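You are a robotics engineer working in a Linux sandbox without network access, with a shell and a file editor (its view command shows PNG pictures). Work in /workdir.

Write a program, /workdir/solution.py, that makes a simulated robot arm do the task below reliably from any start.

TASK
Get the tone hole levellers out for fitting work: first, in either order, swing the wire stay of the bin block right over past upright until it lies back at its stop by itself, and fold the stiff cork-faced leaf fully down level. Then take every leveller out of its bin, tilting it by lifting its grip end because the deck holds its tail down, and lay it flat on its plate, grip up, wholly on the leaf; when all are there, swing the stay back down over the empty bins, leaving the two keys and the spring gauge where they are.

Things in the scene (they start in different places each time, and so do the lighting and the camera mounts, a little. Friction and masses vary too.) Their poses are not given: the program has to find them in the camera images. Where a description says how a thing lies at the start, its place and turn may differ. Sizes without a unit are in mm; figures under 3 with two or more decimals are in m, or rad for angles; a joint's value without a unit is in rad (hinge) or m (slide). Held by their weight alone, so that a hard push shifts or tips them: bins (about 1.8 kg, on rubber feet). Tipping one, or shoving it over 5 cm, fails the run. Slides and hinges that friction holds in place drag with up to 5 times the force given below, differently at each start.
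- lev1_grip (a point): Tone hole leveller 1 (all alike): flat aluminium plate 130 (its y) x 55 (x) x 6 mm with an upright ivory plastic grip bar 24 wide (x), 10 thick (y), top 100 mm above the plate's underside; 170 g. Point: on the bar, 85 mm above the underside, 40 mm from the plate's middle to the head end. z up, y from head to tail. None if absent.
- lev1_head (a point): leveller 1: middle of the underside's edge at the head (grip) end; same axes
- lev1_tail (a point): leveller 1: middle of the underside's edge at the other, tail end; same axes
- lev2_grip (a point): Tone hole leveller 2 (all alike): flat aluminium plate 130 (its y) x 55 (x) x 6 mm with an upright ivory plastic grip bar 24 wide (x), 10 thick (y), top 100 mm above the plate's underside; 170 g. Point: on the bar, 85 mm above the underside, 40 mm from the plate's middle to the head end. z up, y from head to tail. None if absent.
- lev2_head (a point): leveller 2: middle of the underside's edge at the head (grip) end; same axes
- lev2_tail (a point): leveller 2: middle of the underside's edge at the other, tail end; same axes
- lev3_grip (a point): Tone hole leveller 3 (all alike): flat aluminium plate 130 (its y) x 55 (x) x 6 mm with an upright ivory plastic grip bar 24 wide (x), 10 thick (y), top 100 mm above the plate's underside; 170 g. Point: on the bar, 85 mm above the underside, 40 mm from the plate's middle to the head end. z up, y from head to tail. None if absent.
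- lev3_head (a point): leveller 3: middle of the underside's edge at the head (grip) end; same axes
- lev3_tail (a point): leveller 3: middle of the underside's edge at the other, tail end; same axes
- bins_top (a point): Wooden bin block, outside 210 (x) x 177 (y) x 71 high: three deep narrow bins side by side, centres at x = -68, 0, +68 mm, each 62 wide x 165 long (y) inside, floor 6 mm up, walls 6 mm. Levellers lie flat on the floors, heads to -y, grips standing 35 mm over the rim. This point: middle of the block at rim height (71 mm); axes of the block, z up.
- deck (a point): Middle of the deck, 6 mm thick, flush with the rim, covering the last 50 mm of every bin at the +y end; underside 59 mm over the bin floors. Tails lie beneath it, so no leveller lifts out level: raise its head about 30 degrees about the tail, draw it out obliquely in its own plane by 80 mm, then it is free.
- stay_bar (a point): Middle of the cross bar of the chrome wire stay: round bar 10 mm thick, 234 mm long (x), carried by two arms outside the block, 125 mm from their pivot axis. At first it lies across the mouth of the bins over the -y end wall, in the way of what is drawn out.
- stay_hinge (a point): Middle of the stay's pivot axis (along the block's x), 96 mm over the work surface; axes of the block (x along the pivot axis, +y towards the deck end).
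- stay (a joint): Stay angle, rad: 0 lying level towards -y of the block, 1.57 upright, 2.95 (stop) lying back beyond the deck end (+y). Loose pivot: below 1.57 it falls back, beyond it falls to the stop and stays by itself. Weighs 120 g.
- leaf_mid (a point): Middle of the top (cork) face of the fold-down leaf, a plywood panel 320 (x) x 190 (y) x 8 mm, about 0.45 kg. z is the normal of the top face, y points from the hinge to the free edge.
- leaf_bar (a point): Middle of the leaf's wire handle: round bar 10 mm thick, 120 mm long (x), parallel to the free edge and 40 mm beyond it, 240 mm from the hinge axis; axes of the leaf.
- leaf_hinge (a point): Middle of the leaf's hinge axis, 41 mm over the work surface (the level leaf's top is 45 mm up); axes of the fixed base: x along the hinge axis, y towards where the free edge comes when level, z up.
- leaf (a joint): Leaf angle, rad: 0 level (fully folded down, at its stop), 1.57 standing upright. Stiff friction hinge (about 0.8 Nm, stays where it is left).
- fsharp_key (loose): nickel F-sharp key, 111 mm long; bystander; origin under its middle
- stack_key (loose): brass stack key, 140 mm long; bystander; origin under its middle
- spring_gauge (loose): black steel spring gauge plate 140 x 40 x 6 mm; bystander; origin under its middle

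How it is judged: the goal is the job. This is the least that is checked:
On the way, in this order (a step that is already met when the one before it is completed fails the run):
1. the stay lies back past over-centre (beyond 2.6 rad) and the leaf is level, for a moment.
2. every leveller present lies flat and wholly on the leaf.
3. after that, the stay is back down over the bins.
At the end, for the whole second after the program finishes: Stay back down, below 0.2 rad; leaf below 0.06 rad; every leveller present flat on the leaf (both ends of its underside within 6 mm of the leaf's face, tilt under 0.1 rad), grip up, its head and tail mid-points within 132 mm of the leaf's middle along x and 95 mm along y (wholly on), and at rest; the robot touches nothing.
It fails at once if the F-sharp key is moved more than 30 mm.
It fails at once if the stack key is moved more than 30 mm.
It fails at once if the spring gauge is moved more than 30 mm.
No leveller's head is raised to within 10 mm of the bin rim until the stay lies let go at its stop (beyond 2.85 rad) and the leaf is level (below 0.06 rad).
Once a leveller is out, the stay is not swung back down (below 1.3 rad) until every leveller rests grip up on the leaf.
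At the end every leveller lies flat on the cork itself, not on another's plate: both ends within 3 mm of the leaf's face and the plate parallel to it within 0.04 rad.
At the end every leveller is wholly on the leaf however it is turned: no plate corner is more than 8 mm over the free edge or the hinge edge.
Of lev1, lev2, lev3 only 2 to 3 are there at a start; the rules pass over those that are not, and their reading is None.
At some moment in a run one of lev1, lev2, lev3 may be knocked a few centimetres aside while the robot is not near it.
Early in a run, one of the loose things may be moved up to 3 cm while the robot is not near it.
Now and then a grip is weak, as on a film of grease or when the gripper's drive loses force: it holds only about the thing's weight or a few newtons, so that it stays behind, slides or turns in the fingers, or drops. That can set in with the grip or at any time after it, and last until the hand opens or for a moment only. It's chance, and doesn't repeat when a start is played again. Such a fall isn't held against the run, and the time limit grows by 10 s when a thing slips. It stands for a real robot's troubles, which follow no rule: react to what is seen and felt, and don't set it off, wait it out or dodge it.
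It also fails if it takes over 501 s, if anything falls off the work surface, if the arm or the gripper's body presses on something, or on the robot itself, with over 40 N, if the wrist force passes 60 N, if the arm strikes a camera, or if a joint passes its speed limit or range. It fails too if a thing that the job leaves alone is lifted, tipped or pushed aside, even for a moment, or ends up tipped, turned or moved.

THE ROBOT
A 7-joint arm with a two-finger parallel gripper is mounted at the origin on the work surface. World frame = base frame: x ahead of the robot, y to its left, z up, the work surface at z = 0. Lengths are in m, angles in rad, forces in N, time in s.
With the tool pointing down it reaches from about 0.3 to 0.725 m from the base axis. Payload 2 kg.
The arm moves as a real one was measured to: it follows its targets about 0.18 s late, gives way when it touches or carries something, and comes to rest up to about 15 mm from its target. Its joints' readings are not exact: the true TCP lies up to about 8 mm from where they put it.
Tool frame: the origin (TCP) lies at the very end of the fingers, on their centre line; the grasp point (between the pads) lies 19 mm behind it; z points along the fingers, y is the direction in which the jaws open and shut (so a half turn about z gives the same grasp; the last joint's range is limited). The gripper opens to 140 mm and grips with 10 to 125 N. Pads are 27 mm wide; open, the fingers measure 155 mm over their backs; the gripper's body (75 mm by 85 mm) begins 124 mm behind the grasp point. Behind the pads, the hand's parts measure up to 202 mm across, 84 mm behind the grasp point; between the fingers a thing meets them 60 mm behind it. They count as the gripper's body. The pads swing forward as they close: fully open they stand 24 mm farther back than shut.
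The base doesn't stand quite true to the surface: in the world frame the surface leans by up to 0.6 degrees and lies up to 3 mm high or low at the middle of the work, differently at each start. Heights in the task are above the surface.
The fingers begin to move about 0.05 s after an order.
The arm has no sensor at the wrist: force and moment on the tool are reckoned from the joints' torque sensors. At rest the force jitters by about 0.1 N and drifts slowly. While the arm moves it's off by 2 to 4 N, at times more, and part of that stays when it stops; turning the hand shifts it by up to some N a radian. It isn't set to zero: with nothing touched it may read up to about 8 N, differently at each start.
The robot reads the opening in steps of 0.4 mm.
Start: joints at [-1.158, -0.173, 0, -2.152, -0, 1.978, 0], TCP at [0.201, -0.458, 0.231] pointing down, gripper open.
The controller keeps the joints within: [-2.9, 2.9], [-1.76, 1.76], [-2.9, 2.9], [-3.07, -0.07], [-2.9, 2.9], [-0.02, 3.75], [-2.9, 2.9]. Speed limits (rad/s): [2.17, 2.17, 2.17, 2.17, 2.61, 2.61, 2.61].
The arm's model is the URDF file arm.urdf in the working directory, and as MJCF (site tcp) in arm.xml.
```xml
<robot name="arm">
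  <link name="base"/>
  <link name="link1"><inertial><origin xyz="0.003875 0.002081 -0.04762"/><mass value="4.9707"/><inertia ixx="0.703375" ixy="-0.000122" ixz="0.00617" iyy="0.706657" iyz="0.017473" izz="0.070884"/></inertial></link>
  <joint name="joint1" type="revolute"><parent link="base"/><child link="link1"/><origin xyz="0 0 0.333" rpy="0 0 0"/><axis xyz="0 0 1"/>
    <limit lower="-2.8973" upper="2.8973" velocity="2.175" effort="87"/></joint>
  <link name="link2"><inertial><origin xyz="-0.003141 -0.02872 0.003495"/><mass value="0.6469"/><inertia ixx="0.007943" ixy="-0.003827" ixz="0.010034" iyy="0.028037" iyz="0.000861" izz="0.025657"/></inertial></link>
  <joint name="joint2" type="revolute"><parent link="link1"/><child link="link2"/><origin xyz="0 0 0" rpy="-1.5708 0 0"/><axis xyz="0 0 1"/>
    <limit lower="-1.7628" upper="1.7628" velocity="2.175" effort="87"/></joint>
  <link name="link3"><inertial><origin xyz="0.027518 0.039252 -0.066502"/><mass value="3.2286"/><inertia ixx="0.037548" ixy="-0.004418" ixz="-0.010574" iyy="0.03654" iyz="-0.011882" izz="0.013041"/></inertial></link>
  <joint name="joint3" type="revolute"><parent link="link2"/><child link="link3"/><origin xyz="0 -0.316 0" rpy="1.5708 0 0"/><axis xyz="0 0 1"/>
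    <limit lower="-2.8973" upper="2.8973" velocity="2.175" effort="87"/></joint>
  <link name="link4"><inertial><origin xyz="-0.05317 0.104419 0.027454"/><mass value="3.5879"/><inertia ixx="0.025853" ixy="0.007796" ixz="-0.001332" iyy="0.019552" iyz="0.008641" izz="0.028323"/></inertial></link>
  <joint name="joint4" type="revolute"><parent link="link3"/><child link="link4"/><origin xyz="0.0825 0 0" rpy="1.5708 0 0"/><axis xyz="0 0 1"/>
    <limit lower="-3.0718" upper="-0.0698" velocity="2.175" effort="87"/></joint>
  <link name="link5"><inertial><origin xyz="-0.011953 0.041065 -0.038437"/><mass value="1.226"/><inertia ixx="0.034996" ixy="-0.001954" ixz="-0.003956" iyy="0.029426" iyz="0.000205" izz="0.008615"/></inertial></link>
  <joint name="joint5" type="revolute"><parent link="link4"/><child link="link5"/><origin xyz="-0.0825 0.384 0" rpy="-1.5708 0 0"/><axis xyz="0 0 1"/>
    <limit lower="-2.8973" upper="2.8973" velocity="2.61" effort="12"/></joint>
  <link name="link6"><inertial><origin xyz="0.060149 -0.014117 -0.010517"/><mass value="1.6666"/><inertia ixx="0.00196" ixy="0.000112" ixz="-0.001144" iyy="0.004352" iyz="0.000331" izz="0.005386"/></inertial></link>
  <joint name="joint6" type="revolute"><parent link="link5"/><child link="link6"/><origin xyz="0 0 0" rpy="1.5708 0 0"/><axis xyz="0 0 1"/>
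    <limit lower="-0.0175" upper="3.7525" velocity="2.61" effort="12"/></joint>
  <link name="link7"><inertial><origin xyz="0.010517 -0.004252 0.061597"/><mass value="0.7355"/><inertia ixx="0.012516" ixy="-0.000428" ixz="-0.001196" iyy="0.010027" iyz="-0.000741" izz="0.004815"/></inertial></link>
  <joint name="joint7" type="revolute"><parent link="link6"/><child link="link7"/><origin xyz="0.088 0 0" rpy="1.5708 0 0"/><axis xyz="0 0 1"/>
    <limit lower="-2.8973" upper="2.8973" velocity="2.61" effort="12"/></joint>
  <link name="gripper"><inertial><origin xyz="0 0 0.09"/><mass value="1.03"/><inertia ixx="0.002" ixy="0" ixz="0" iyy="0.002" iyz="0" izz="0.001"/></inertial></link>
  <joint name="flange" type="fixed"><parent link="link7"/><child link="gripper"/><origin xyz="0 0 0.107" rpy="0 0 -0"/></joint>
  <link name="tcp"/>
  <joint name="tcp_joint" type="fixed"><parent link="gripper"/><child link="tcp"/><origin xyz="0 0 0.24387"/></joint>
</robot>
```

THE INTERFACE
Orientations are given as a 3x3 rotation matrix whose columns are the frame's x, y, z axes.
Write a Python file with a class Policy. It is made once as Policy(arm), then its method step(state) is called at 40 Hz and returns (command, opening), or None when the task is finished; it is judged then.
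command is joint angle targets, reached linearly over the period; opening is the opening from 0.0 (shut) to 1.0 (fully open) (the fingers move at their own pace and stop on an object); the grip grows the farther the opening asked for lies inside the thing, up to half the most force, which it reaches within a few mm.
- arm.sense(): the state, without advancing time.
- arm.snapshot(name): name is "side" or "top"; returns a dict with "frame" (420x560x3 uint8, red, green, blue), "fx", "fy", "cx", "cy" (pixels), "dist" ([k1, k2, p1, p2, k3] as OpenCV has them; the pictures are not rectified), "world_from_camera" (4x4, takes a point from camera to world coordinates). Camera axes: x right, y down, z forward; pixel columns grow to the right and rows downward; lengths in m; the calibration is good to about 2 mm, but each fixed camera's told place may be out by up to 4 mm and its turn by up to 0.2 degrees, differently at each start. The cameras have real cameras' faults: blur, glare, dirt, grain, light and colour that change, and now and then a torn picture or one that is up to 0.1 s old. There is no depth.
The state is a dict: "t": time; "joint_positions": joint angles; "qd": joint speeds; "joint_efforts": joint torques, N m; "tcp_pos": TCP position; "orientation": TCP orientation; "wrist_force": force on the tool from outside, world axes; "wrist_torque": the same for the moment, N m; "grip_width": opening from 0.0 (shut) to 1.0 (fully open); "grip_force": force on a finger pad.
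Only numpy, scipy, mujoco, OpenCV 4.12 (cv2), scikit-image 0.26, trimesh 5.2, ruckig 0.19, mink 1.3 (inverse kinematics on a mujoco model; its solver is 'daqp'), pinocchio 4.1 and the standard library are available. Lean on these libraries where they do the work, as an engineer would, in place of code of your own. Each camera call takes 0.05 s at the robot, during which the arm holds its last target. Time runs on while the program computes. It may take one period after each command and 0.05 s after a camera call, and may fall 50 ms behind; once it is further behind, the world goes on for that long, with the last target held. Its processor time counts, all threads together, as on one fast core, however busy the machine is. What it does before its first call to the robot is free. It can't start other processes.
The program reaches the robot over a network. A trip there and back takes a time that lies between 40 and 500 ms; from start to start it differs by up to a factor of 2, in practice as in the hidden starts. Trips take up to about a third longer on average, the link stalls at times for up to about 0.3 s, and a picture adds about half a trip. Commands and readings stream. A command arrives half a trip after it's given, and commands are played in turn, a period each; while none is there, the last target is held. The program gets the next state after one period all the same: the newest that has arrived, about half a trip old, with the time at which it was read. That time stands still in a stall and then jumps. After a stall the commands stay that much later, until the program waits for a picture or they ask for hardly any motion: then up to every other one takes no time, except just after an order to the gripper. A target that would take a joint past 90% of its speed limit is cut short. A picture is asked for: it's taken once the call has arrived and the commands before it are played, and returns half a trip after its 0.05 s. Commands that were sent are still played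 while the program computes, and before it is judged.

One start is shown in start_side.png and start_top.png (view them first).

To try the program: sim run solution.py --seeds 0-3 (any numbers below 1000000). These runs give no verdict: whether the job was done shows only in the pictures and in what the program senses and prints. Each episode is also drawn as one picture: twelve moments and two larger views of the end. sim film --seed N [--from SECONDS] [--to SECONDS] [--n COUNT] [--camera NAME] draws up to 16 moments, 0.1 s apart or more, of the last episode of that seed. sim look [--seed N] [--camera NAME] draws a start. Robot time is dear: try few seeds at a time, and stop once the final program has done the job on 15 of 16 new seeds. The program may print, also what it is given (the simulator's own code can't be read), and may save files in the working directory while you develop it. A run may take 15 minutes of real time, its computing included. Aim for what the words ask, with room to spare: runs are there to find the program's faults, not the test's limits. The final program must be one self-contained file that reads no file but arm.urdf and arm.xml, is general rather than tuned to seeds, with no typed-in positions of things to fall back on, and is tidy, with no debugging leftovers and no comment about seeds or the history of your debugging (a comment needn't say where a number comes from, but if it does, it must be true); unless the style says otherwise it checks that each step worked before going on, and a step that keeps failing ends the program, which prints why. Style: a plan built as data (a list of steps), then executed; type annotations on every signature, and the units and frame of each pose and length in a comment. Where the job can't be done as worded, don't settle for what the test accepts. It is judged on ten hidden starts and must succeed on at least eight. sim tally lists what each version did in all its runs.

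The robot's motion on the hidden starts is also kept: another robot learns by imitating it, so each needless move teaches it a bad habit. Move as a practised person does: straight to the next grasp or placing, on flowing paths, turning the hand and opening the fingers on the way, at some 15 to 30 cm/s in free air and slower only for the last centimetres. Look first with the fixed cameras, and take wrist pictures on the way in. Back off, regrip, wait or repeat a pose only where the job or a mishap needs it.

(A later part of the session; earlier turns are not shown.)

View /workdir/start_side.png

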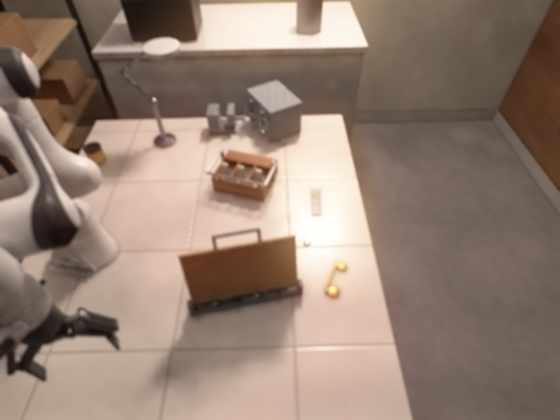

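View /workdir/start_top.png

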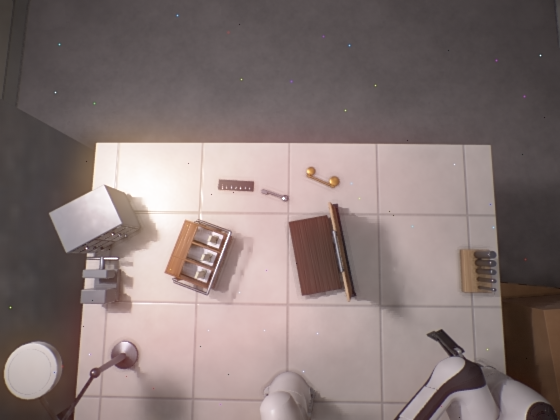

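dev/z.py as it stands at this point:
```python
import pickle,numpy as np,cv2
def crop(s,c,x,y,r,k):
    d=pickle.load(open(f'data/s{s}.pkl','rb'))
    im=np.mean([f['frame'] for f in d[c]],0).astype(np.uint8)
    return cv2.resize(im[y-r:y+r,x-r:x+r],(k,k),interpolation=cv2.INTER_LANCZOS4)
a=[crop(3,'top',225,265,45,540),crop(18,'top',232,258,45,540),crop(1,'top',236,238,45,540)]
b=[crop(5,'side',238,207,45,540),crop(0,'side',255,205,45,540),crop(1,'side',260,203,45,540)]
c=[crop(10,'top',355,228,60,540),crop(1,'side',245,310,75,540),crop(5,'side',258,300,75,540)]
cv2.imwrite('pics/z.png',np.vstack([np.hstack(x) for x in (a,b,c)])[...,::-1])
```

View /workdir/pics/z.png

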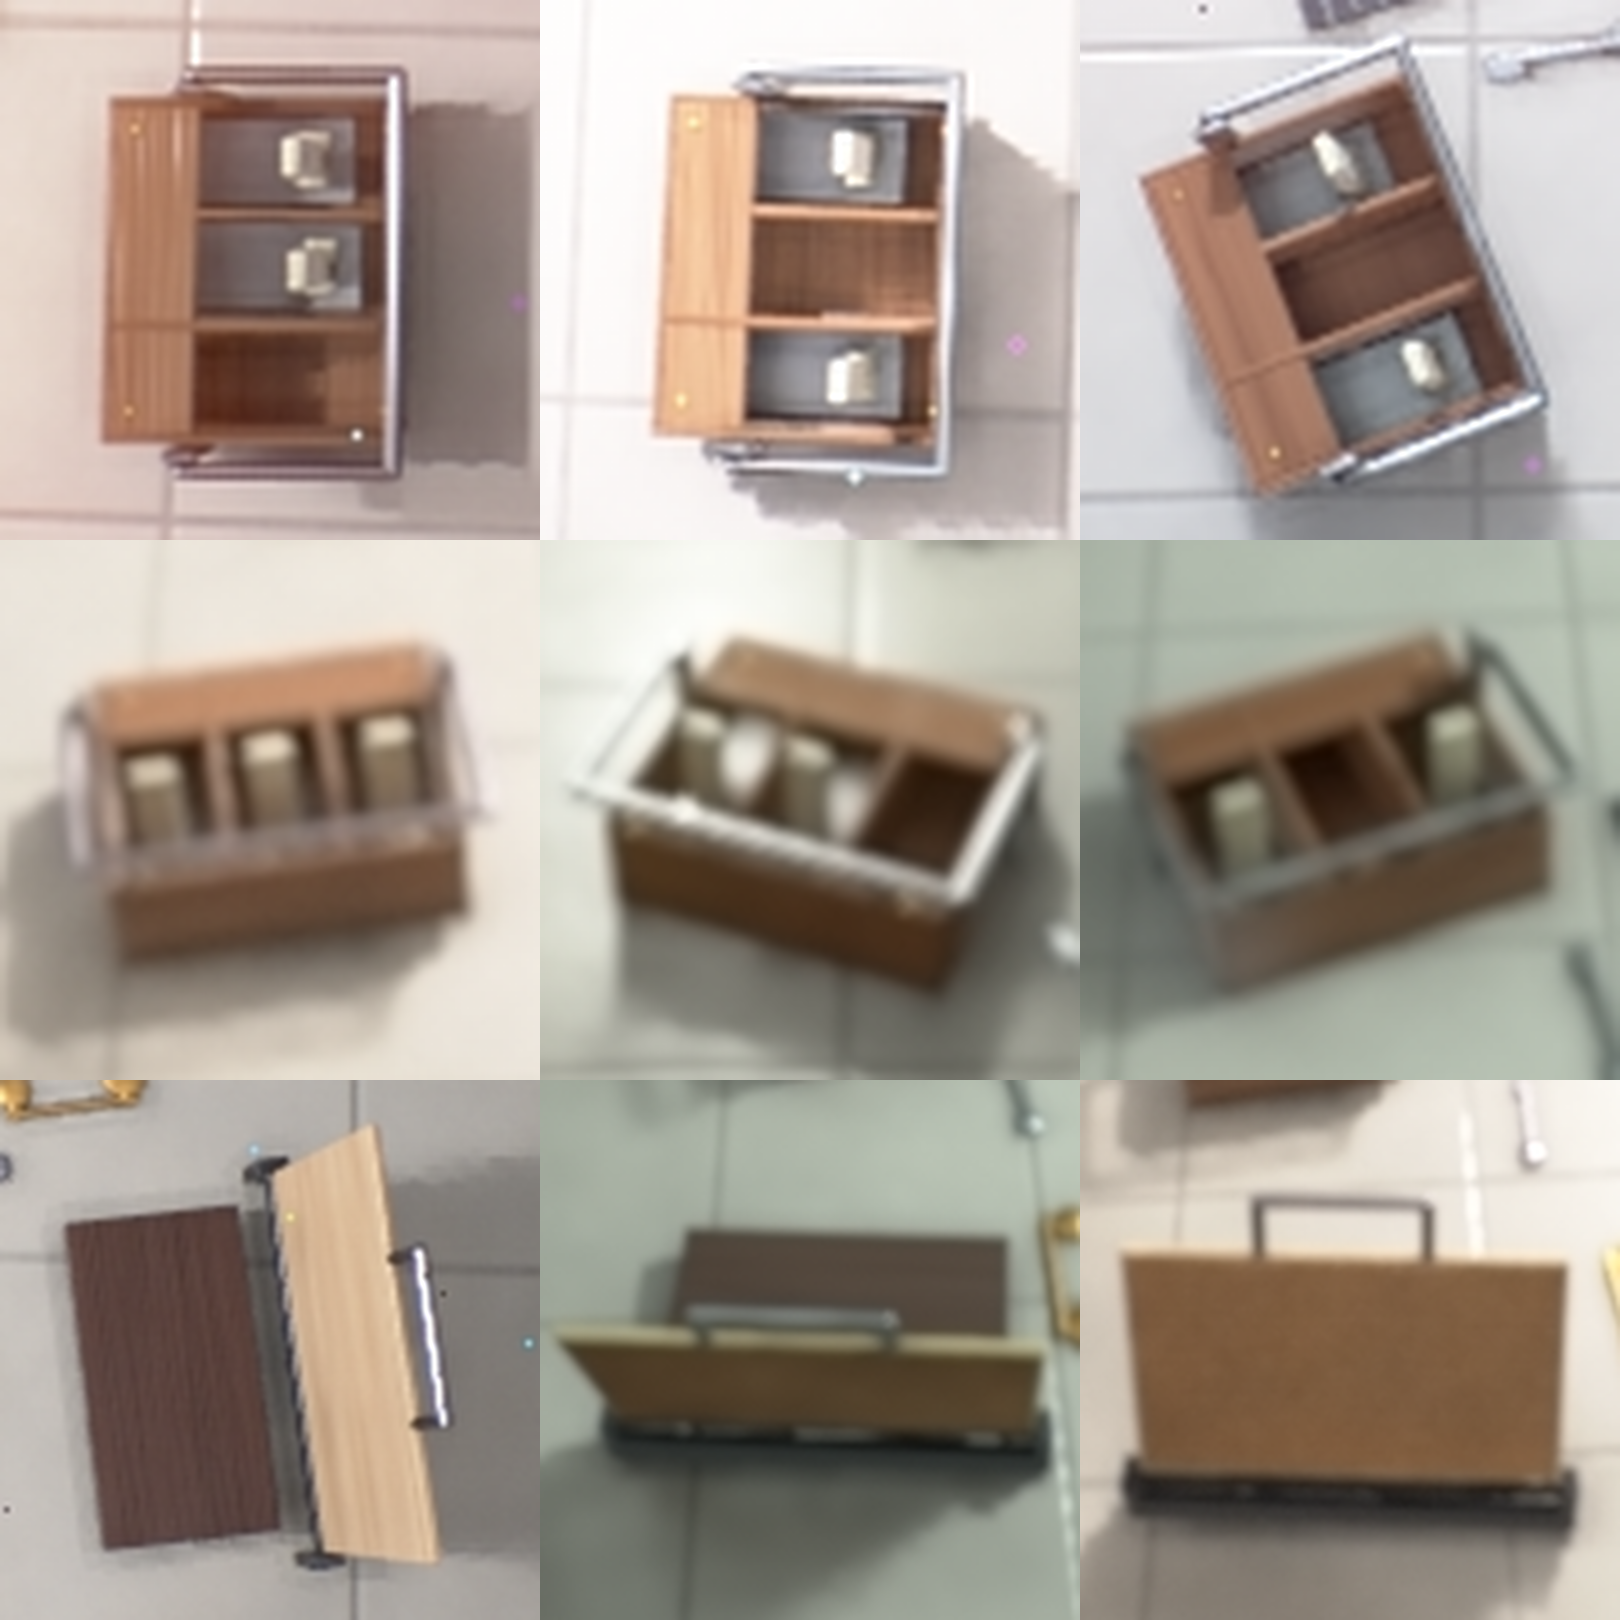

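```bash
cd /workdir; cat > dev/p0_head.py <<'E'
"""Get the tone hole levellers out of their bins and lay them on the fold-down leaf.

Units are m, rad, s and N throughout. A pose is a 4x4 matrix that takes points from the
frame of a thing to the world (= robot base) frame, unless its comment names other frames.
"""
from __future__ import annotations

from collections import deque
from typing import Any, Callable, Generator, NamedTuple, Optional, Sequence

import cv2
import mujoco
import numpy as np
from scipy.ndimage import gaussian_filter1d, maximum_filter
from scipy.spatial.transform import Rotation, Slerp

cv2.setNumThreads(1)

Array = np.ndarray
State = dict[str, Any]
Command = tuple[Array, float]  # joint targets in rad, opening from 0 to 1
Action = Generator[Command, None, Any]  # yields one command a period

# Block frame: origin on the surface under the block's middle, +y to the deck end, z up; m.
BLOCK_HALF_X, BLOCK_HALF_Y, RIM_Z, FLOOR_Z = 0.105, 0.0885, 0.071, 0.006
BIN_X = (-0.068, 0.0, 0.068)
BIN_HALF_X, BIN_HALF_Y, DECK_EDGE_Y = 0.031, 0.0825, 0.0325
STAY_PIVOT_Y, STAY_PIVOT_Z = 0.040, 0.096  # y measured in pictures
STAY_RADIUS, STAY_HALF_X = 0.125, 0.117
STAY_STOP = 2.95  # rad

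# Hinge frame: origin in the middle of the leaf's hinge axis, +y to the level leaf's free
# edge, z up; m. The leaf frame is the same frame turned about x by the leaf angle.
HINGE_HEIGHT = 0.041  # over the surface
LEAF_HALF_X, LEAF_NEAR_Y, LEAF_FAR_Y, LEAF_TOP_Z = 0.160, 0.010, 0.200, 0.004
LEAF_MID_Y, HANDLE_RADIUS = 0.105, 0.240
REST_HALF_X, REST_NEAR_Y, REST_FAR_Y, REST_TOP_Z = 0.140, 0.035, 0.185, -0.005  # measured in pictures

# Leveller frame: origin in the middle of the plate's underside, +y to the tail, z up; m.
PLATE_HALF_X, PLATE_HALF_Y, PLATE_TOP_Z = 0.0275, 0.065, 0.006
GRIP_HALF_X, GRIP_HALF_Y, GRIP_Y, GRIP_TOP_Z = 0.012, 0.005, -0.040, 0.100


class StepFailed(Exception):
    """A step did not have its effect; the message says why."""


# ---------------------------------------------------------------------------- geometry

def shift(x: float = 0.0, y: float = 0.0, z: float = 0.0) -> Array:
    """Pure translation, in m."""
    pose = np.eye(4)
    pose[:3, 3] = x, y, z
    return pose


def turn(axis: str, angle: float) -> Array:
    """Pure rotation about "x", "y" or "z", in rad."""
    i, j = {"x": (1, 2), "y": (2, 0), "z": (0, 1)}[axis]
    pose = np.eye(4)
    pose[i, i] = pose[j, j] = np.cos(angle)
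    pose[j, i], pose[i, j] = np.sin(angle), -np.sin(angle)
    return pose


def transform(pose: Array, points: Array) -> Array:
    """Points (n, 3) in m, taken through one pose or a stack of poses."""
    return points @ np.swapaxes(pose[..., :3, :3], -1, -2) + pose[..., None, :3, 3]


def relative(frame: Array, pose: Array) -> Array:
    """A world pose as seen from another world pose."""
    return np.linalg.inv(frame) @ pose


def heading(pose: Array) -> float:
    """Turn of a pose's x axis about the z axis of its parent frame, in rad."""
    return float(np.arctan2(pose[1, 0], pose[0, 0]))


def grid(*axes: Sequence[float]) -> Array:
    """Every combination of the given values, one to a row."""
    return np.stack(np.meshgrid(*axes, indexing="ij"), -1).reshape(-1, len(axes)).astype(float)


def displaced(pose: Array, steps: Array) -> Array:
    """Copies of a pose, one for each row of steps: shift in m and rotation vector in rad, world axes."""
    poses = np.repeat(pose[None], len(steps), 0)
    poses[:, :3, :3] = Rotation.from_rotvec(steps[:, 3:]).as_matrix() @ pose[:3, :3]
    poses[:, :3, 3] += steps[:, :3]
    return poses


class Box(NamedTuple):
    """A solid box."""
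    pose: Array  # box frame in the world
    low: tuple[float, float, float]  # least corner, m, box frame
    high: tuple[float, float, float]  # greatest corner, m, box frame

    def hides(self, points: Array, eye: Array) -> Array:
        """Which points (..., 3) lie behind the box as seen from eye; both in m, world frame."""
        start = (points - self.pose[:3, 3]) @ self.pose[:3, :3]
        ray = (eye - points) @ self.pose[:3, :3] + 1e-12
        a, b = (self.low - start) / ray, (self.high - start) / ray
        return np.maximum(a, b).min(-1) > np.maximum(np.minimum(a, b).max(-1), 0.0) + 5e-4

    def distance(self, points: Array) -> Array:
        """Signed distance in m (negative inside) of world points (..., 3) from the box."""
        local = (points - self.pose[:3, 3]) @ self.pose[:3, :3]
        over = np.maximum(self.low - local, local - self.high)
        return np.linalg.norm(np.maximum(over, 0.0), axis=-1) + np.minimum(over.max(-1), 0.0)


def block_boxes(block: Array) -> list[Box]:
    """Floor, deck and walls of the bin block."""
    x, y = BLOCK_HALF_X, BLOCK_HALF_Y
    boxes = [Box(block, (-x, -y, 0.0), (x, y, FLOOR_Z)),
             Box(block, (-x, DECK_EDGE_Y, RIM_Z - 0.006), (x, y, RIM_Z)),
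             Box(block, (-x, -y, 0.0), (x, -BIN_HALF_Y, RIM_Z)),
             Box(block, (-x, BIN_HALF_Y, 0.0), (x, y, RIM_Z))]
    return boxes + [Box(block, (w - 0.003, -y, 0.0), (w + 0.003, y, RIM_Z))
                    for w in (-0.102, -0.034, 0.034, 0.102)]


def leaf_boxes(hinge: Array, angle: float) -> list[Box]:
    """The leaf's panel and the dark wooden rest it folds down onto."""
    return [Box(hinge @ turn("x", angle), (-LEAF_HALF_X, LEAF_NEAR_Y, -LEAF_TOP_Z),
                (LEAF_HALF_X, LEAF_FAR_Y, LEAF_TOP_Z)),
            Box(hinge, (-REST_HALF_X, REST_NEAR_Y, -HINGE_HEIGHT), (REST_HALF_X, REST_FAR_Y, REST_TOP_Z))]


def leveller_boxes(leveller: Array) -> list[Box]:
    """Plate and grip bar of a leveller."""
    return [Box(leveller, (-PLATE_HALF_X, -PLATE_HALF_Y, 0.0), (PLATE_HALF_X, PLATE_HALF_Y, PLATE_TOP_Z)),
            Box(leveller, (-GRIP_HALF_X, GRIP_Y - GRIP_HALF_Y, PLATE_TOP_Z),
                (GRIP_HALF_X, GRIP_Y + GRIP_HALF_Y, GRIP_TOP_Z))]


E
cat > dev/p1_vis.py <<'E'
# ------------------------------------------------------------------------------ vision

class View:
    """One picture with its calibration and the colour features that models are fitted to."""

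    def __init__(self, shot: dict[str, Any], offset: Array, blockers: Sequence[Box] = ()) -> None:
        self.shot = shot
        self.blockers = list(blockers)  # the robot, where it stood for the picture
        camera = np.asarray(shot["world_from_camera"])
        self.axes = camera[:3, :3]
        self.eye = camera[:3, 3] + offset  # corrected place of the camera, m, world frame
        logs = np.log(cv2.GaussianBlur(shot["frame"].astype(np.float32), (0, 0), 0.7) + 20.0)
        red, green, blue = cv2.split(logs)
        # Channels: log brightness, redness, yellowness.
        self.colour = cv2.merge([(red + green + blue) / 3, red - green, green - blue])
        weighted = self.colour * np.float32([1.0, 2.0, 1.5])
        self.slope_u = cv2.Sobel(weighted, -1, 1, 0, scale=0.125)
        self.slope_v = cv2.Sobel(weighted, -1, 0, 1, scale=0.125)

    def project(self, points: Array) -> Array:
        """Pixel (column, row) of world points (..., 3) in m."""
        local = (points - self.eye) @ self.axes
        x, y = local[..., 0] / local[..., 2], local[..., 1] / local[..., 2]
        k1, k2, p1, p2, k3 = self.shot["dist"]
        r2 = np.minimum(x * x + y * y, 1.5)
        radial = 1 + r2 * (k1 + r2 * (k2 + r2 * k3))
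        u = x * radial + 2 * p1 * x * y + p2 * (r2 + 2 * x * x)
        v = y * radial + 2 * p2 * x * y + p1 * (r2 + 2 * y * y)
        return np.stack([self.shot["fx"] * u + self.shot["cx"], self.shot["fy"] * v + self.shot["cy"]], -1)

    def sees(self, points: Array, solids: Sequence[Box]) -> Array:
        """Which world points (..., 3) in m are hidden neither by the solids nor by the robot."""
        hidden = np.zeros(points.shape[:-1], bool)
        for box in [*solids, *self.blockers]:
            hidden |= box.hides(points, self.eye)
        return ~hidden

    def edge_strength(self, pieces: Array) -> Array:
        """How clearly, from 0 to 1, a colour edge runs along each piece (..., 2 ends, 3); m, world frame."""
        ends = self.project(pieces).astype(np.float32)
        along = ends[..., 1, :] - ends[..., 0, :]
        pixels = ends[..., :1, :] + np.float32([[0.17], [0.5], [0.83]]) * along[..., None, :]
        length = np.linalg.norm(along, axis=-1) + 1e-6
        across = (sample(self.slope_u, pixels).mean(-2) * along[..., 1:]
                  - sample(self.slope_v, pixels).mean(-2) * along[..., :1])
        slope = np.linalg.norm(across, axis=-1) / length
        return slope / (slope + 0.12) * np.minimum(length / 3.0, 1.0)


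def sample(image: Array, pixels: Array) -> Array:
    """Interpolated values of an image at pixels (..., 2)."""
    flat = pixels.reshape(-1, 2).astype(np.float32)
    rows = np.pad(flat, ((0, -len(flat) % 512), (0, 0))).reshape(-1, 512, 2)
    values = cv2.remap(image, rows, None, cv2.INTER_LINEAR, borderMode=cv2.BORDER_REPLICATE)
    return values.reshape(-1, *image.shape[2:])[:len(flat)].reshape(pixels.shape[:-1] + image.shape[2:])


def outline(*corners: Sequence[float]) -> Array:
    """A chain of straight edges, cut into pieces (n, 2 ends, 3) about 2 cm long."""
    pieces = []
    for a, b in zip(corners, corners[1:]):
        marks = np.linspace(a, b, max(1, round(np.linalg.norm(np.subtract(b, a)) / 0.02)) + 1)
        pieces.append(np.stack([marks[:-1], marks[1:]], 1))
    return np.concatenate(pieces)


def rectangle(x0: float, x1: float, y0: float, y1: float, z: float) -> Array:
    """Edge pieces of a rectangle at height z; m, frame of the model."""
    return outline((x0, y0, z), (x1, y0, z), (x1, y1, z), (x0, y1, z), (x0, y0, z))


def uprights(xs: Sequence[float], ys: Sequence[float], z0: float, z1: float) -> Array:
    """Edge pieces of the upright corners of a box; m, frame of the model."""
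    return np.concatenate([outline((x, y, z0), (x, y, z1)) for x in xs for y in ys])


BLOCK_EDGES = np.concatenate(
    [rectangle(-BLOCK_HALF_X, BLOCK_HALF_X, -BLOCK_HALF_Y, BLOCK_HALF_Y, z) for z in (0.0, RIM_Z)]
    + [rectangle(x - BIN_HALF_X, x + BIN_HALF_X, -BIN_HALF_Y, DECK_EDGE_Y, RIM_Z) for x in BIN_X]
    + [uprights((-BLOCK_HALF_X, BLOCK_HALF_X), (-BLOCK_HALF_Y, BLOCK_HALF_Y), 0.0, RIM_Z)])
REST_EDGES = rectangle(-REST_HALF_X, REST_HALF_X, REST_NEAR_Y, REST_FAR_Y, REST_TOP_Z)
LEAF_EDGES = np.concatenate([rectangle(-LEAF_HALF_X, LEAF_HALF_X, LEAF_NEAR_Y, LEAF_FAR_Y, z)
                             for z in (-LEAF_TOP_Z, LEAF_TOP_Z)])

Score = Callable[[Array], Array]  # a stack of poses -> how well each fits


def place_edges(poses: Array, edges: Array) -> Array:
    """Edge pieces of a model in the world frame, for one pose or a stack of poses."""
    return transform(poses, edges.reshape(-1, 3)).reshape(poses.shape[:-2] + edges.shape)


def edge_score(views: Sequence[View], edges: Array, near: Array, solids: Sequence[Box]) -> Score:
    """Summed edge strength of the pieces that are in sight when the model lies at the pose near."""
    middles = place_edges(near, edges).mean(1)
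    shown = [(view, edges[view.sees(middles, solids)]) for view in views]

    def score(poses: Array) -> Array:
        return sum((view.edge_strength(place_edges(poses, part)).sum(-1) for view, part in shown if len(part)),
                   np.zeros(len(poses)))
    return score


def climb(score: Callable[[Array], Array], scales: Sequence[float], rounds: int = 9) -> tuple[Array, float]:
    """Cross-entropy search for the step of about the given scales that scores best."""
    random = np.random.default_rng(0)
    mean, spread = np.zeros(len(scales)), np.eye(len(scales))
    for _ in range(rounds):
        trials = random.multivariate_normal(mean, spread, 30 * np.count_nonzero(scales))
        trials[0] = mean
        elite = trials[np.argsort(-score(trials * scales))[:len(trials) // 8]]
        mean, spread = elite.mean(0), 0.2 * spread + 0.8 * np.atleast_2d(np.cov(elite.T))
    return mean * scales, float(score(mean[None] * scales)[0])


def fit_level(score: Score, pose: Array, reach: float, swing: float) -> tuple[Array, float]:
    """Best pose within about reach (m) along the surface and swing (rad) about the vertical."""
    step, best = climb(lambda steps: score(displaced(pose, steps)), (reach, reach, 0, 0, 0, swing))
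    return displaced(pose, step[None])[0], best


def wooden_rectangles(view: View, half_x: float, half_y: float, height: float) -> list[Array]:
    """World poses of the middles of the likeliest reddish rectangles of this size (m) within reach."""
    cell = 0.006  # m
    xs, ys = np.arange(-0.1, 0.95, cell), np.arange(-0.9, 0.9, cell)
    redness = sample(view.colour, view.project(grid(xs, ys, [height])))[:, 1].reshape(len(xs), len(ys))
    redness = np.clip(redness - cv2.blur(redness, (70, 70)), -0.1, 0.12)
    radius = np.hypot(xs[:, None], ys)
    span = np.arange(-32, 33) * cell
    yaws = np.arange(-np.pi / 2, np.pi / 2, 0.07)
    responses = []
    for yaw in yaws:
        local = np.abs(grid(span, span) @ turn("z", yaw)[:2, :2])
        over = np.maximum(local[:, 0] - half_x, local[:, 1] - half_y).reshape(len(span), -1)
        inside, around = (over < 0) & (over > -0.04), (over > 0) & (over < 0.025)
        responses.append(cv2.filter2D(redness, -1, inside / inside.sum() - around / around.sum()))
    best = np.max(responses, 0) * ((radius > 0.25) & (radius < 0.78))
    peaks = np.argwhere((best == maximum_filter(best, 15)) & (best > 0.3 * best.max()))
    peaks = sorted(peaks, key=lambda p: -best[p[0], p[1]])[:4]
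    return [shift(xs[i], ys[j], height) @ turn("z", yaws[np.argmax([r[i, j] for r in responses])])
            for i, j in peaks]


def fit_block(views: Sequence[View], near: Array, reach: float = 0.003) -> tuple[Array, float]:
    """Block pose within about reach (m) of a guess, and its score."""
    return fit_level(edge_score(views, BLOCK_EDGES, near, block_boxes(near)), near, reach, 8 * reach)


def find_block(views: Sequence[View]) -> Array:
    """Search the reachable surface for the bin block; views are top and side."""
    span = np.arange(-0.024, 0.025, 0.006)
    steps = grid(span, span, [0], [0], [0], np.arange(-0.18, 0.19, 0.06))
    guesses = []
    for middle in wooden_rectangles(views[0], BLOCK_HALF_X, BLOCK_HALF_Y, RIM_Z):
        for flip in (0.0, np.pi):
            near = middle @ shift(z=-RIM_Z) @ turn("z", flip)
            poses = displaced(near, steps)
            scores = edge_score(views, BLOCK_EDGES[::2], near, block_boxes(near))(poses)
            guesses += [(poses[i], scores[i]) for i in np.argsort(-scores)[:2]]
    if not guesses:
        raise StepFailed("the bin block is not in sight")
    guesses.sort(key=lambda guess: -guess[1])
    return max((fit_block(views, pose) for pose, _ in guesses[:4]), key=lambda fit: fit[1])[0]


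def leaf_angle(views: Sequence[View], hinge: Array, solids: Sequence[Box] = ()) -> float:
    """The leaf angle in rad at which the panel's outline shows best."""
    angles = np.arange(0.0, 2.2, 0.02)
    pieces = place_edges(np.array([hinge @ turn("x", angle) for angle in angles]), LEAF_EDGES)
    total, count = 0.0, 20.0
    for view in views:
        shown = view.sees(pieces.mean(-2), solids)
        total, count = total + (view.edge_strength(pieces) * shown).sum(-1), count + shown.sum(-1)
    return float(angles[np.argmax(total / count)])


def fit_leaf(views: Sequence[View], hinge: Array, angle: float) -> tuple[Array, float, float]:
    """Hinge pose, leaf angle in rad and score, from a close guess."""
    solids = leaf_boxes(hinge, angle)
    rest = edge_score(views, REST_EDGES, hinge, solids)
    panel = edge_score(views, LEAF_EDGES, solids[0].pose, solids)

    def score(steps: Array) -> Array:
        hinges = displaced(hinge, steps[:, :6])
        return rest(hinges) + panel(hinges @ np.array([turn("x", angle + more) for more in steps[:, 6]]))
    step, best = climb(score, (0.004, 0.004, 0, 0, 0, 0.02, 0.03))
    return displaced(hinge, step[None, :6])[0], angle + step[6], best


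def find_leaf(views: Sequence[View]) -> tuple[Array, float]:
    """Search the reachable surface for the raised leaf: hinge pose, and leaf angle in rad."""
    fits = []
    for middle in wooden_rectangles(views[0], REST_HALF_X, (REST_FAR_Y - REST_NEAR_Y) / 2,
                                    HINGE_HEIGHT + REST_TOP_Z)[:3]:
        for flip in (0.0, np.pi):
            near = middle @ turn("z", flip) @ shift(0.0, -(REST_FAR_Y + REST_NEAR_Y) / 2, -REST_TOP_Z)
            open_sides = REST_EDGES[REST_EDGES[:, :, 1].mean(1) > REST_NEAR_Y + 0.04]
            hinge, _ = fit_level(edge_score(views[:1], open_sides, near, []), near, 0.012, 0.05)
            fits.append(fit_leaf(views, hinge, leaf_angle(views, hinge)))
    fits = [fit for fit in fits if fit[1] > 0.5]
    if not fits:
        raise StepFailed("the raised leaf is not in sight")
    return fit_leaf(views, *max(fits, key=lambda fit: fit[2])[:2])[:2]


E
cat > dev/t1.py <<'E'
import pickle,time,sys
exec(open('dev/p0_head.py').read()+open('dev/p1_vis.py').read())
np.set_printoptions(precision=4,suppress=True,linewidth=160)
out={}
for s in range(24):
    d=pickle.load(open(f'data/s{s}.pkl','rb'))
    t=time.time()
    V=[View(d[c][0],np.zeros(3)) for c in ('top','side')]
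    B=find_block(V); t1=time.time(); H,a=find_leaf(V); t2=time.time()
    bt,st=fit_block(V[:1],B); bs,ss=fit_block(V[1:],B)
    ht,at,_=fit_leaf(V[:1],H,a); hs,as_,_=fit_leaf(V[1:],H,a)
    hb=relative(B,H@shift(y=.24))
    print(s,B[:2,3],'%.2f'%heading(B),H[:2,3],'%.2f a%.2f'%(heading(H),a),'t %.1f %.1f'%(t1-t,t2-t1),'d',np.round(1e3*(bs-bt)[:2,3],1),'%.3f'%(heading(bs)-heading(bt)),np.round(1e3*(hs-ht)[:2,3],1),'%.3f %.3f'%(heading(hs)-heading(ht),as_-at),hb[:2,3],'%.0f %.0f'%(st,ss))
    out[s]=(bt,bs,ht,at,hs,as_)
pickle.dump(out,open('data/fits.pkl','wb'))
E
OMP_NUM_THREADS=1 python3 dev/t1.py
```

```text
0 [0.5708 0.1806] -0.38 [ 0.6232 -0.3517] -0.15 a1.51 t 0.6 0.8 d [-1.2 -1.4] -0.016 [-5.2 -3.8] -0.007 0.005 [ 0.1907 -0.2416] 52 61
1 [0.5571 0.207 ] 0.36 [ 0.5315 -0.2903] -0.09 a1.75 t 0.6 0.7 d [ 6.1 -5.9] -0.004 [  3.1 -12.9] -0.017 -0.045 [-0.0944 -0.2403] 66 53
2 [0.493  0.2251] -0.37 [ 0.4547 -0.4117] -0.00 a1.60 t 0.6 0.8 d [4.2 0.6] 0.027 [ 3.8 -5.9] -0.006 -0.051 [ 0.107 -0.384] 64 54
3 [0.4359 0.2586] 0.01 [ 0.6206 -0.2257] 0.19 a1.23 t 0.6 0.8 d [  2.9 -12.5] -0.005 [0.5 3.3] 0.015 0.065 [ 0.1363 -0.2504] 56 59
4 [0.4833 0.2249] -0.26 [ 0.4791 -0.3464] 0.17 a1.11 t 0.6 0.8 d [-2.7 -4.4] 0.020 [-2.   1.1] -0.005 0.060 [ 0.041  -0.3355] 57 47
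5 [0.487  0.2094] 0.11 [ 0.544  -0.3111] -0.10 a1.07 t 0.6 0.8 d [-9.   0.4] 0.019 [1.4 3.8] -0.001 0.074 [ 0.0474 -0.2888] 53 49
6 [0.4582 0.1647] 0.17 [ 0.4418 -0.1998] -0.15 a1.38 t 0.6 0.8 d [4.5 3.9] 0.013 [ 2.  10.8] -0.040 0.052 [-0.002 -0.129] 63 50
7 [0.5484 0.2616] 0.17 [ 0.5041 -0.24  ] -0.14 a1.05 t 0.6 0.8 d [-4.  -1.6] 0.009 [-4.1  6.8] -0.009 0.067 [-0.0557 -0.2582] 63 50
8 [0.5343 0.3197] 0.07 [ 0.5244 -0.3331] -0.14 a1.27 t 0.6 0.8 d [  6.  -10.3] 0.012 [-2.1 -3.3] -0.009 0.014 [-0.0048 -0.4158] 56 50
9 [0.6232 0.1182] 0.26 [ 0.6222 -0.3122] 0.12 a1.73 t 0.6 0.8 d [-6.9  1.3] -0.037 [-5.7 -5.4] -0.005 -0.039 [-0.0775 -0.1782] 55 47
10 [0.4743 0.207 ] -0.16 [ 0.5718 -0.2894] 0.15 a1.73 t 0.6 0.8 d [-6.7  6.5] -0.007 [-3.7 -0.1] -0.001 -0.031 [ 0.1042 -0.2452] 60 39
11 [0.5148 0.3357] 1.37 [ 0.5056 -0.3961] -0.12 a1.41 t 0.6 0.8 d [  6.3 -13.7] -0.061 [ 4.9 -2.1] -0.014 0.001 [-0.4798 -0.1179] 22 34
12 [0.441  0.3293] 0.36 [ 0.6136 -0.2735] 0.18 a1.65 t 0.6 0.9 d [1.  2.2] -0.019 [-2.2 -6.6] -0.005 -0.047 [-0.0075 -0.3888] 62 56
13 [0.5463 0.1669] -0.16 [ 0.6333 -0.2357] 0.20 a1.60 t 0.6 0.8 d [-7.5 -3.3] 0.014 [-8.3 -4. ] 0.009 0.015 [ 0.0665 -0.1586] 52 56
14 [0.4703 0.2997] 0.47 [ 0.5267 -0.258 ] 0.16 a1.36 t 0.6 0.8 d [11.1 -6.1] -0.007 [0.3 2.9] 0.007 0.024 [-0.1278 -0.2947] 60 52
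15 [0.4428 0.2871] -0.18 [ 0.446  -0.2279] -0.02 a1.59 t 0.6 0.8 d [-6.3 -5.9] 0.025 [-2.8 -4.9] -0.022 0.016 [ 0.0572 -0.269 ] 56 55
16 [0.4188 0.3307] 0.11 [ 0.4326 -0.1832] -0.08 a1.32 t 0.6 0.7 d [-1.8 -2.2] 0.009 [3.7 5.9] -0.016 0.069 [ 0.0017 -0.2767] 59 54
17 [0.4585 0.3158] -0.22 [ 0.4855 -0.3745] -0.02 a1.40 t 0.6 0.7 d [ 0. -3.] 0.013 [ 1.8 -4.5] -0.024 0.034 [ 0.1287 -0.4327] 58 49
18 [0.4578 0.2261] -0.00 [ 0.6048 -0.3415] 0.05 a1.06 t 0.6 0.7 d [-7.7  1.2] 0.003 [-0.1 -0.4] 0.010 0.028 [ 0.1361 -0.3275] 58 49
19 [0.536  0.2741] -0.17 [ 0.4288 -0.2605] -0.17 a1.37 t 0.6 0.8 d [-5.9 -7.6] 0.056 [-4.  -4.9] -0.014 0.042 [-0.0177 -0.3049] 54 51
20 [0.6072 0.1336] -0.23 [ 0.5826 -0.2694] 0.05 a1.10 t 0.6 0.7 d [ 5.  -4.6] -0.038 [3.6 6. ] 0.001 0.080 [ 0.0017 -0.1672] 63 55
21 [0.5307 0.3195] -0.25 [ 0.5946 -0.3393] 0.06 a1.02 t 0.6 0.7 d [ -7.7 -12.7] -0.008 [-3.9 -6.4] -0.006 0.021 [ 0.1522 -0.3938] 60 52
22 [0.5832 0.2652] 0.50 [ 0.5608 -0.2643] -0.13 a1.42 t 0.6 0.7 d [0.4 0.5] -0.048 [-0.2  1.1] -0.006 0.077 [-0.1332 -0.2593] 58 58
23 [0.4527 0.228 ] -0.25 [ 0.5343 -0.1551] 0.06 a1.66 t 0.6 0.7 d [-2.7 -6.3] -0.005 [-4.  -4.4] 0.005 -0.000 [ 0.1011 -0.122 ] 59 54
```

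```bash
cd /workdir; cat > dev/t2.py <<'E'
import pickle,time,sys
exec(open('dev/p0_head.py').read()+open('dev/p1_vis.py').read())
F=pickle.load(open('data/fits.pkl','rb'))
def rect(v,P,z,xs,ys):
    return sample(v.shot['frame'].astype(np.float32),v.project(transform(P,grid(xs,ys,[z])))).reshape(len(xs),len(ys),3)
A=[[],[],[],[]]
r=np.arange(-400,400)/1000
for s,(bt,bs,ht,at,hs,as_) in F.items():
    if s==11: continue
    d=pickle.load(open(f'data/s{s}.pkl','rb'))
    V=[View(d[c][0],np.zeros(3)) for c in ('top','side')]
    A[0].append(rect(V[0],bt,.071,r/3,r/3));A[1].append(rect(V[0],bt,.098,r/3,r/3))
    if at>1.45: A[2].append(rect(V[0],ht,-.005,r/2,r/2+.1))
    if at<1.3: A[3].append(rect(V[1],hs@turn('x',as_),.004,r/2,r/2+.1))
ims=[]
for a,k in zip(A,(3,3,2,2)):
    im=np.mean(a,0).astype(np.uint8).copy()
    for i in range(-20,21):
        p=400+i*10*k; L=25 if i%5==0 else 8
        cv2.line(im,(p,400-L),(p,400),(0,255,0)); cv2.line(im,(400-L,p),(400,p),(0,255,0))
    ims.append(im)
cv2.imwrite('pics/z.png',np.vstack([np.hstack(ims[:2]),np.hstack(ims[2:])])[...,::-1])
E
python3 dev/t2.py
```

View /workdir/pics/z.png

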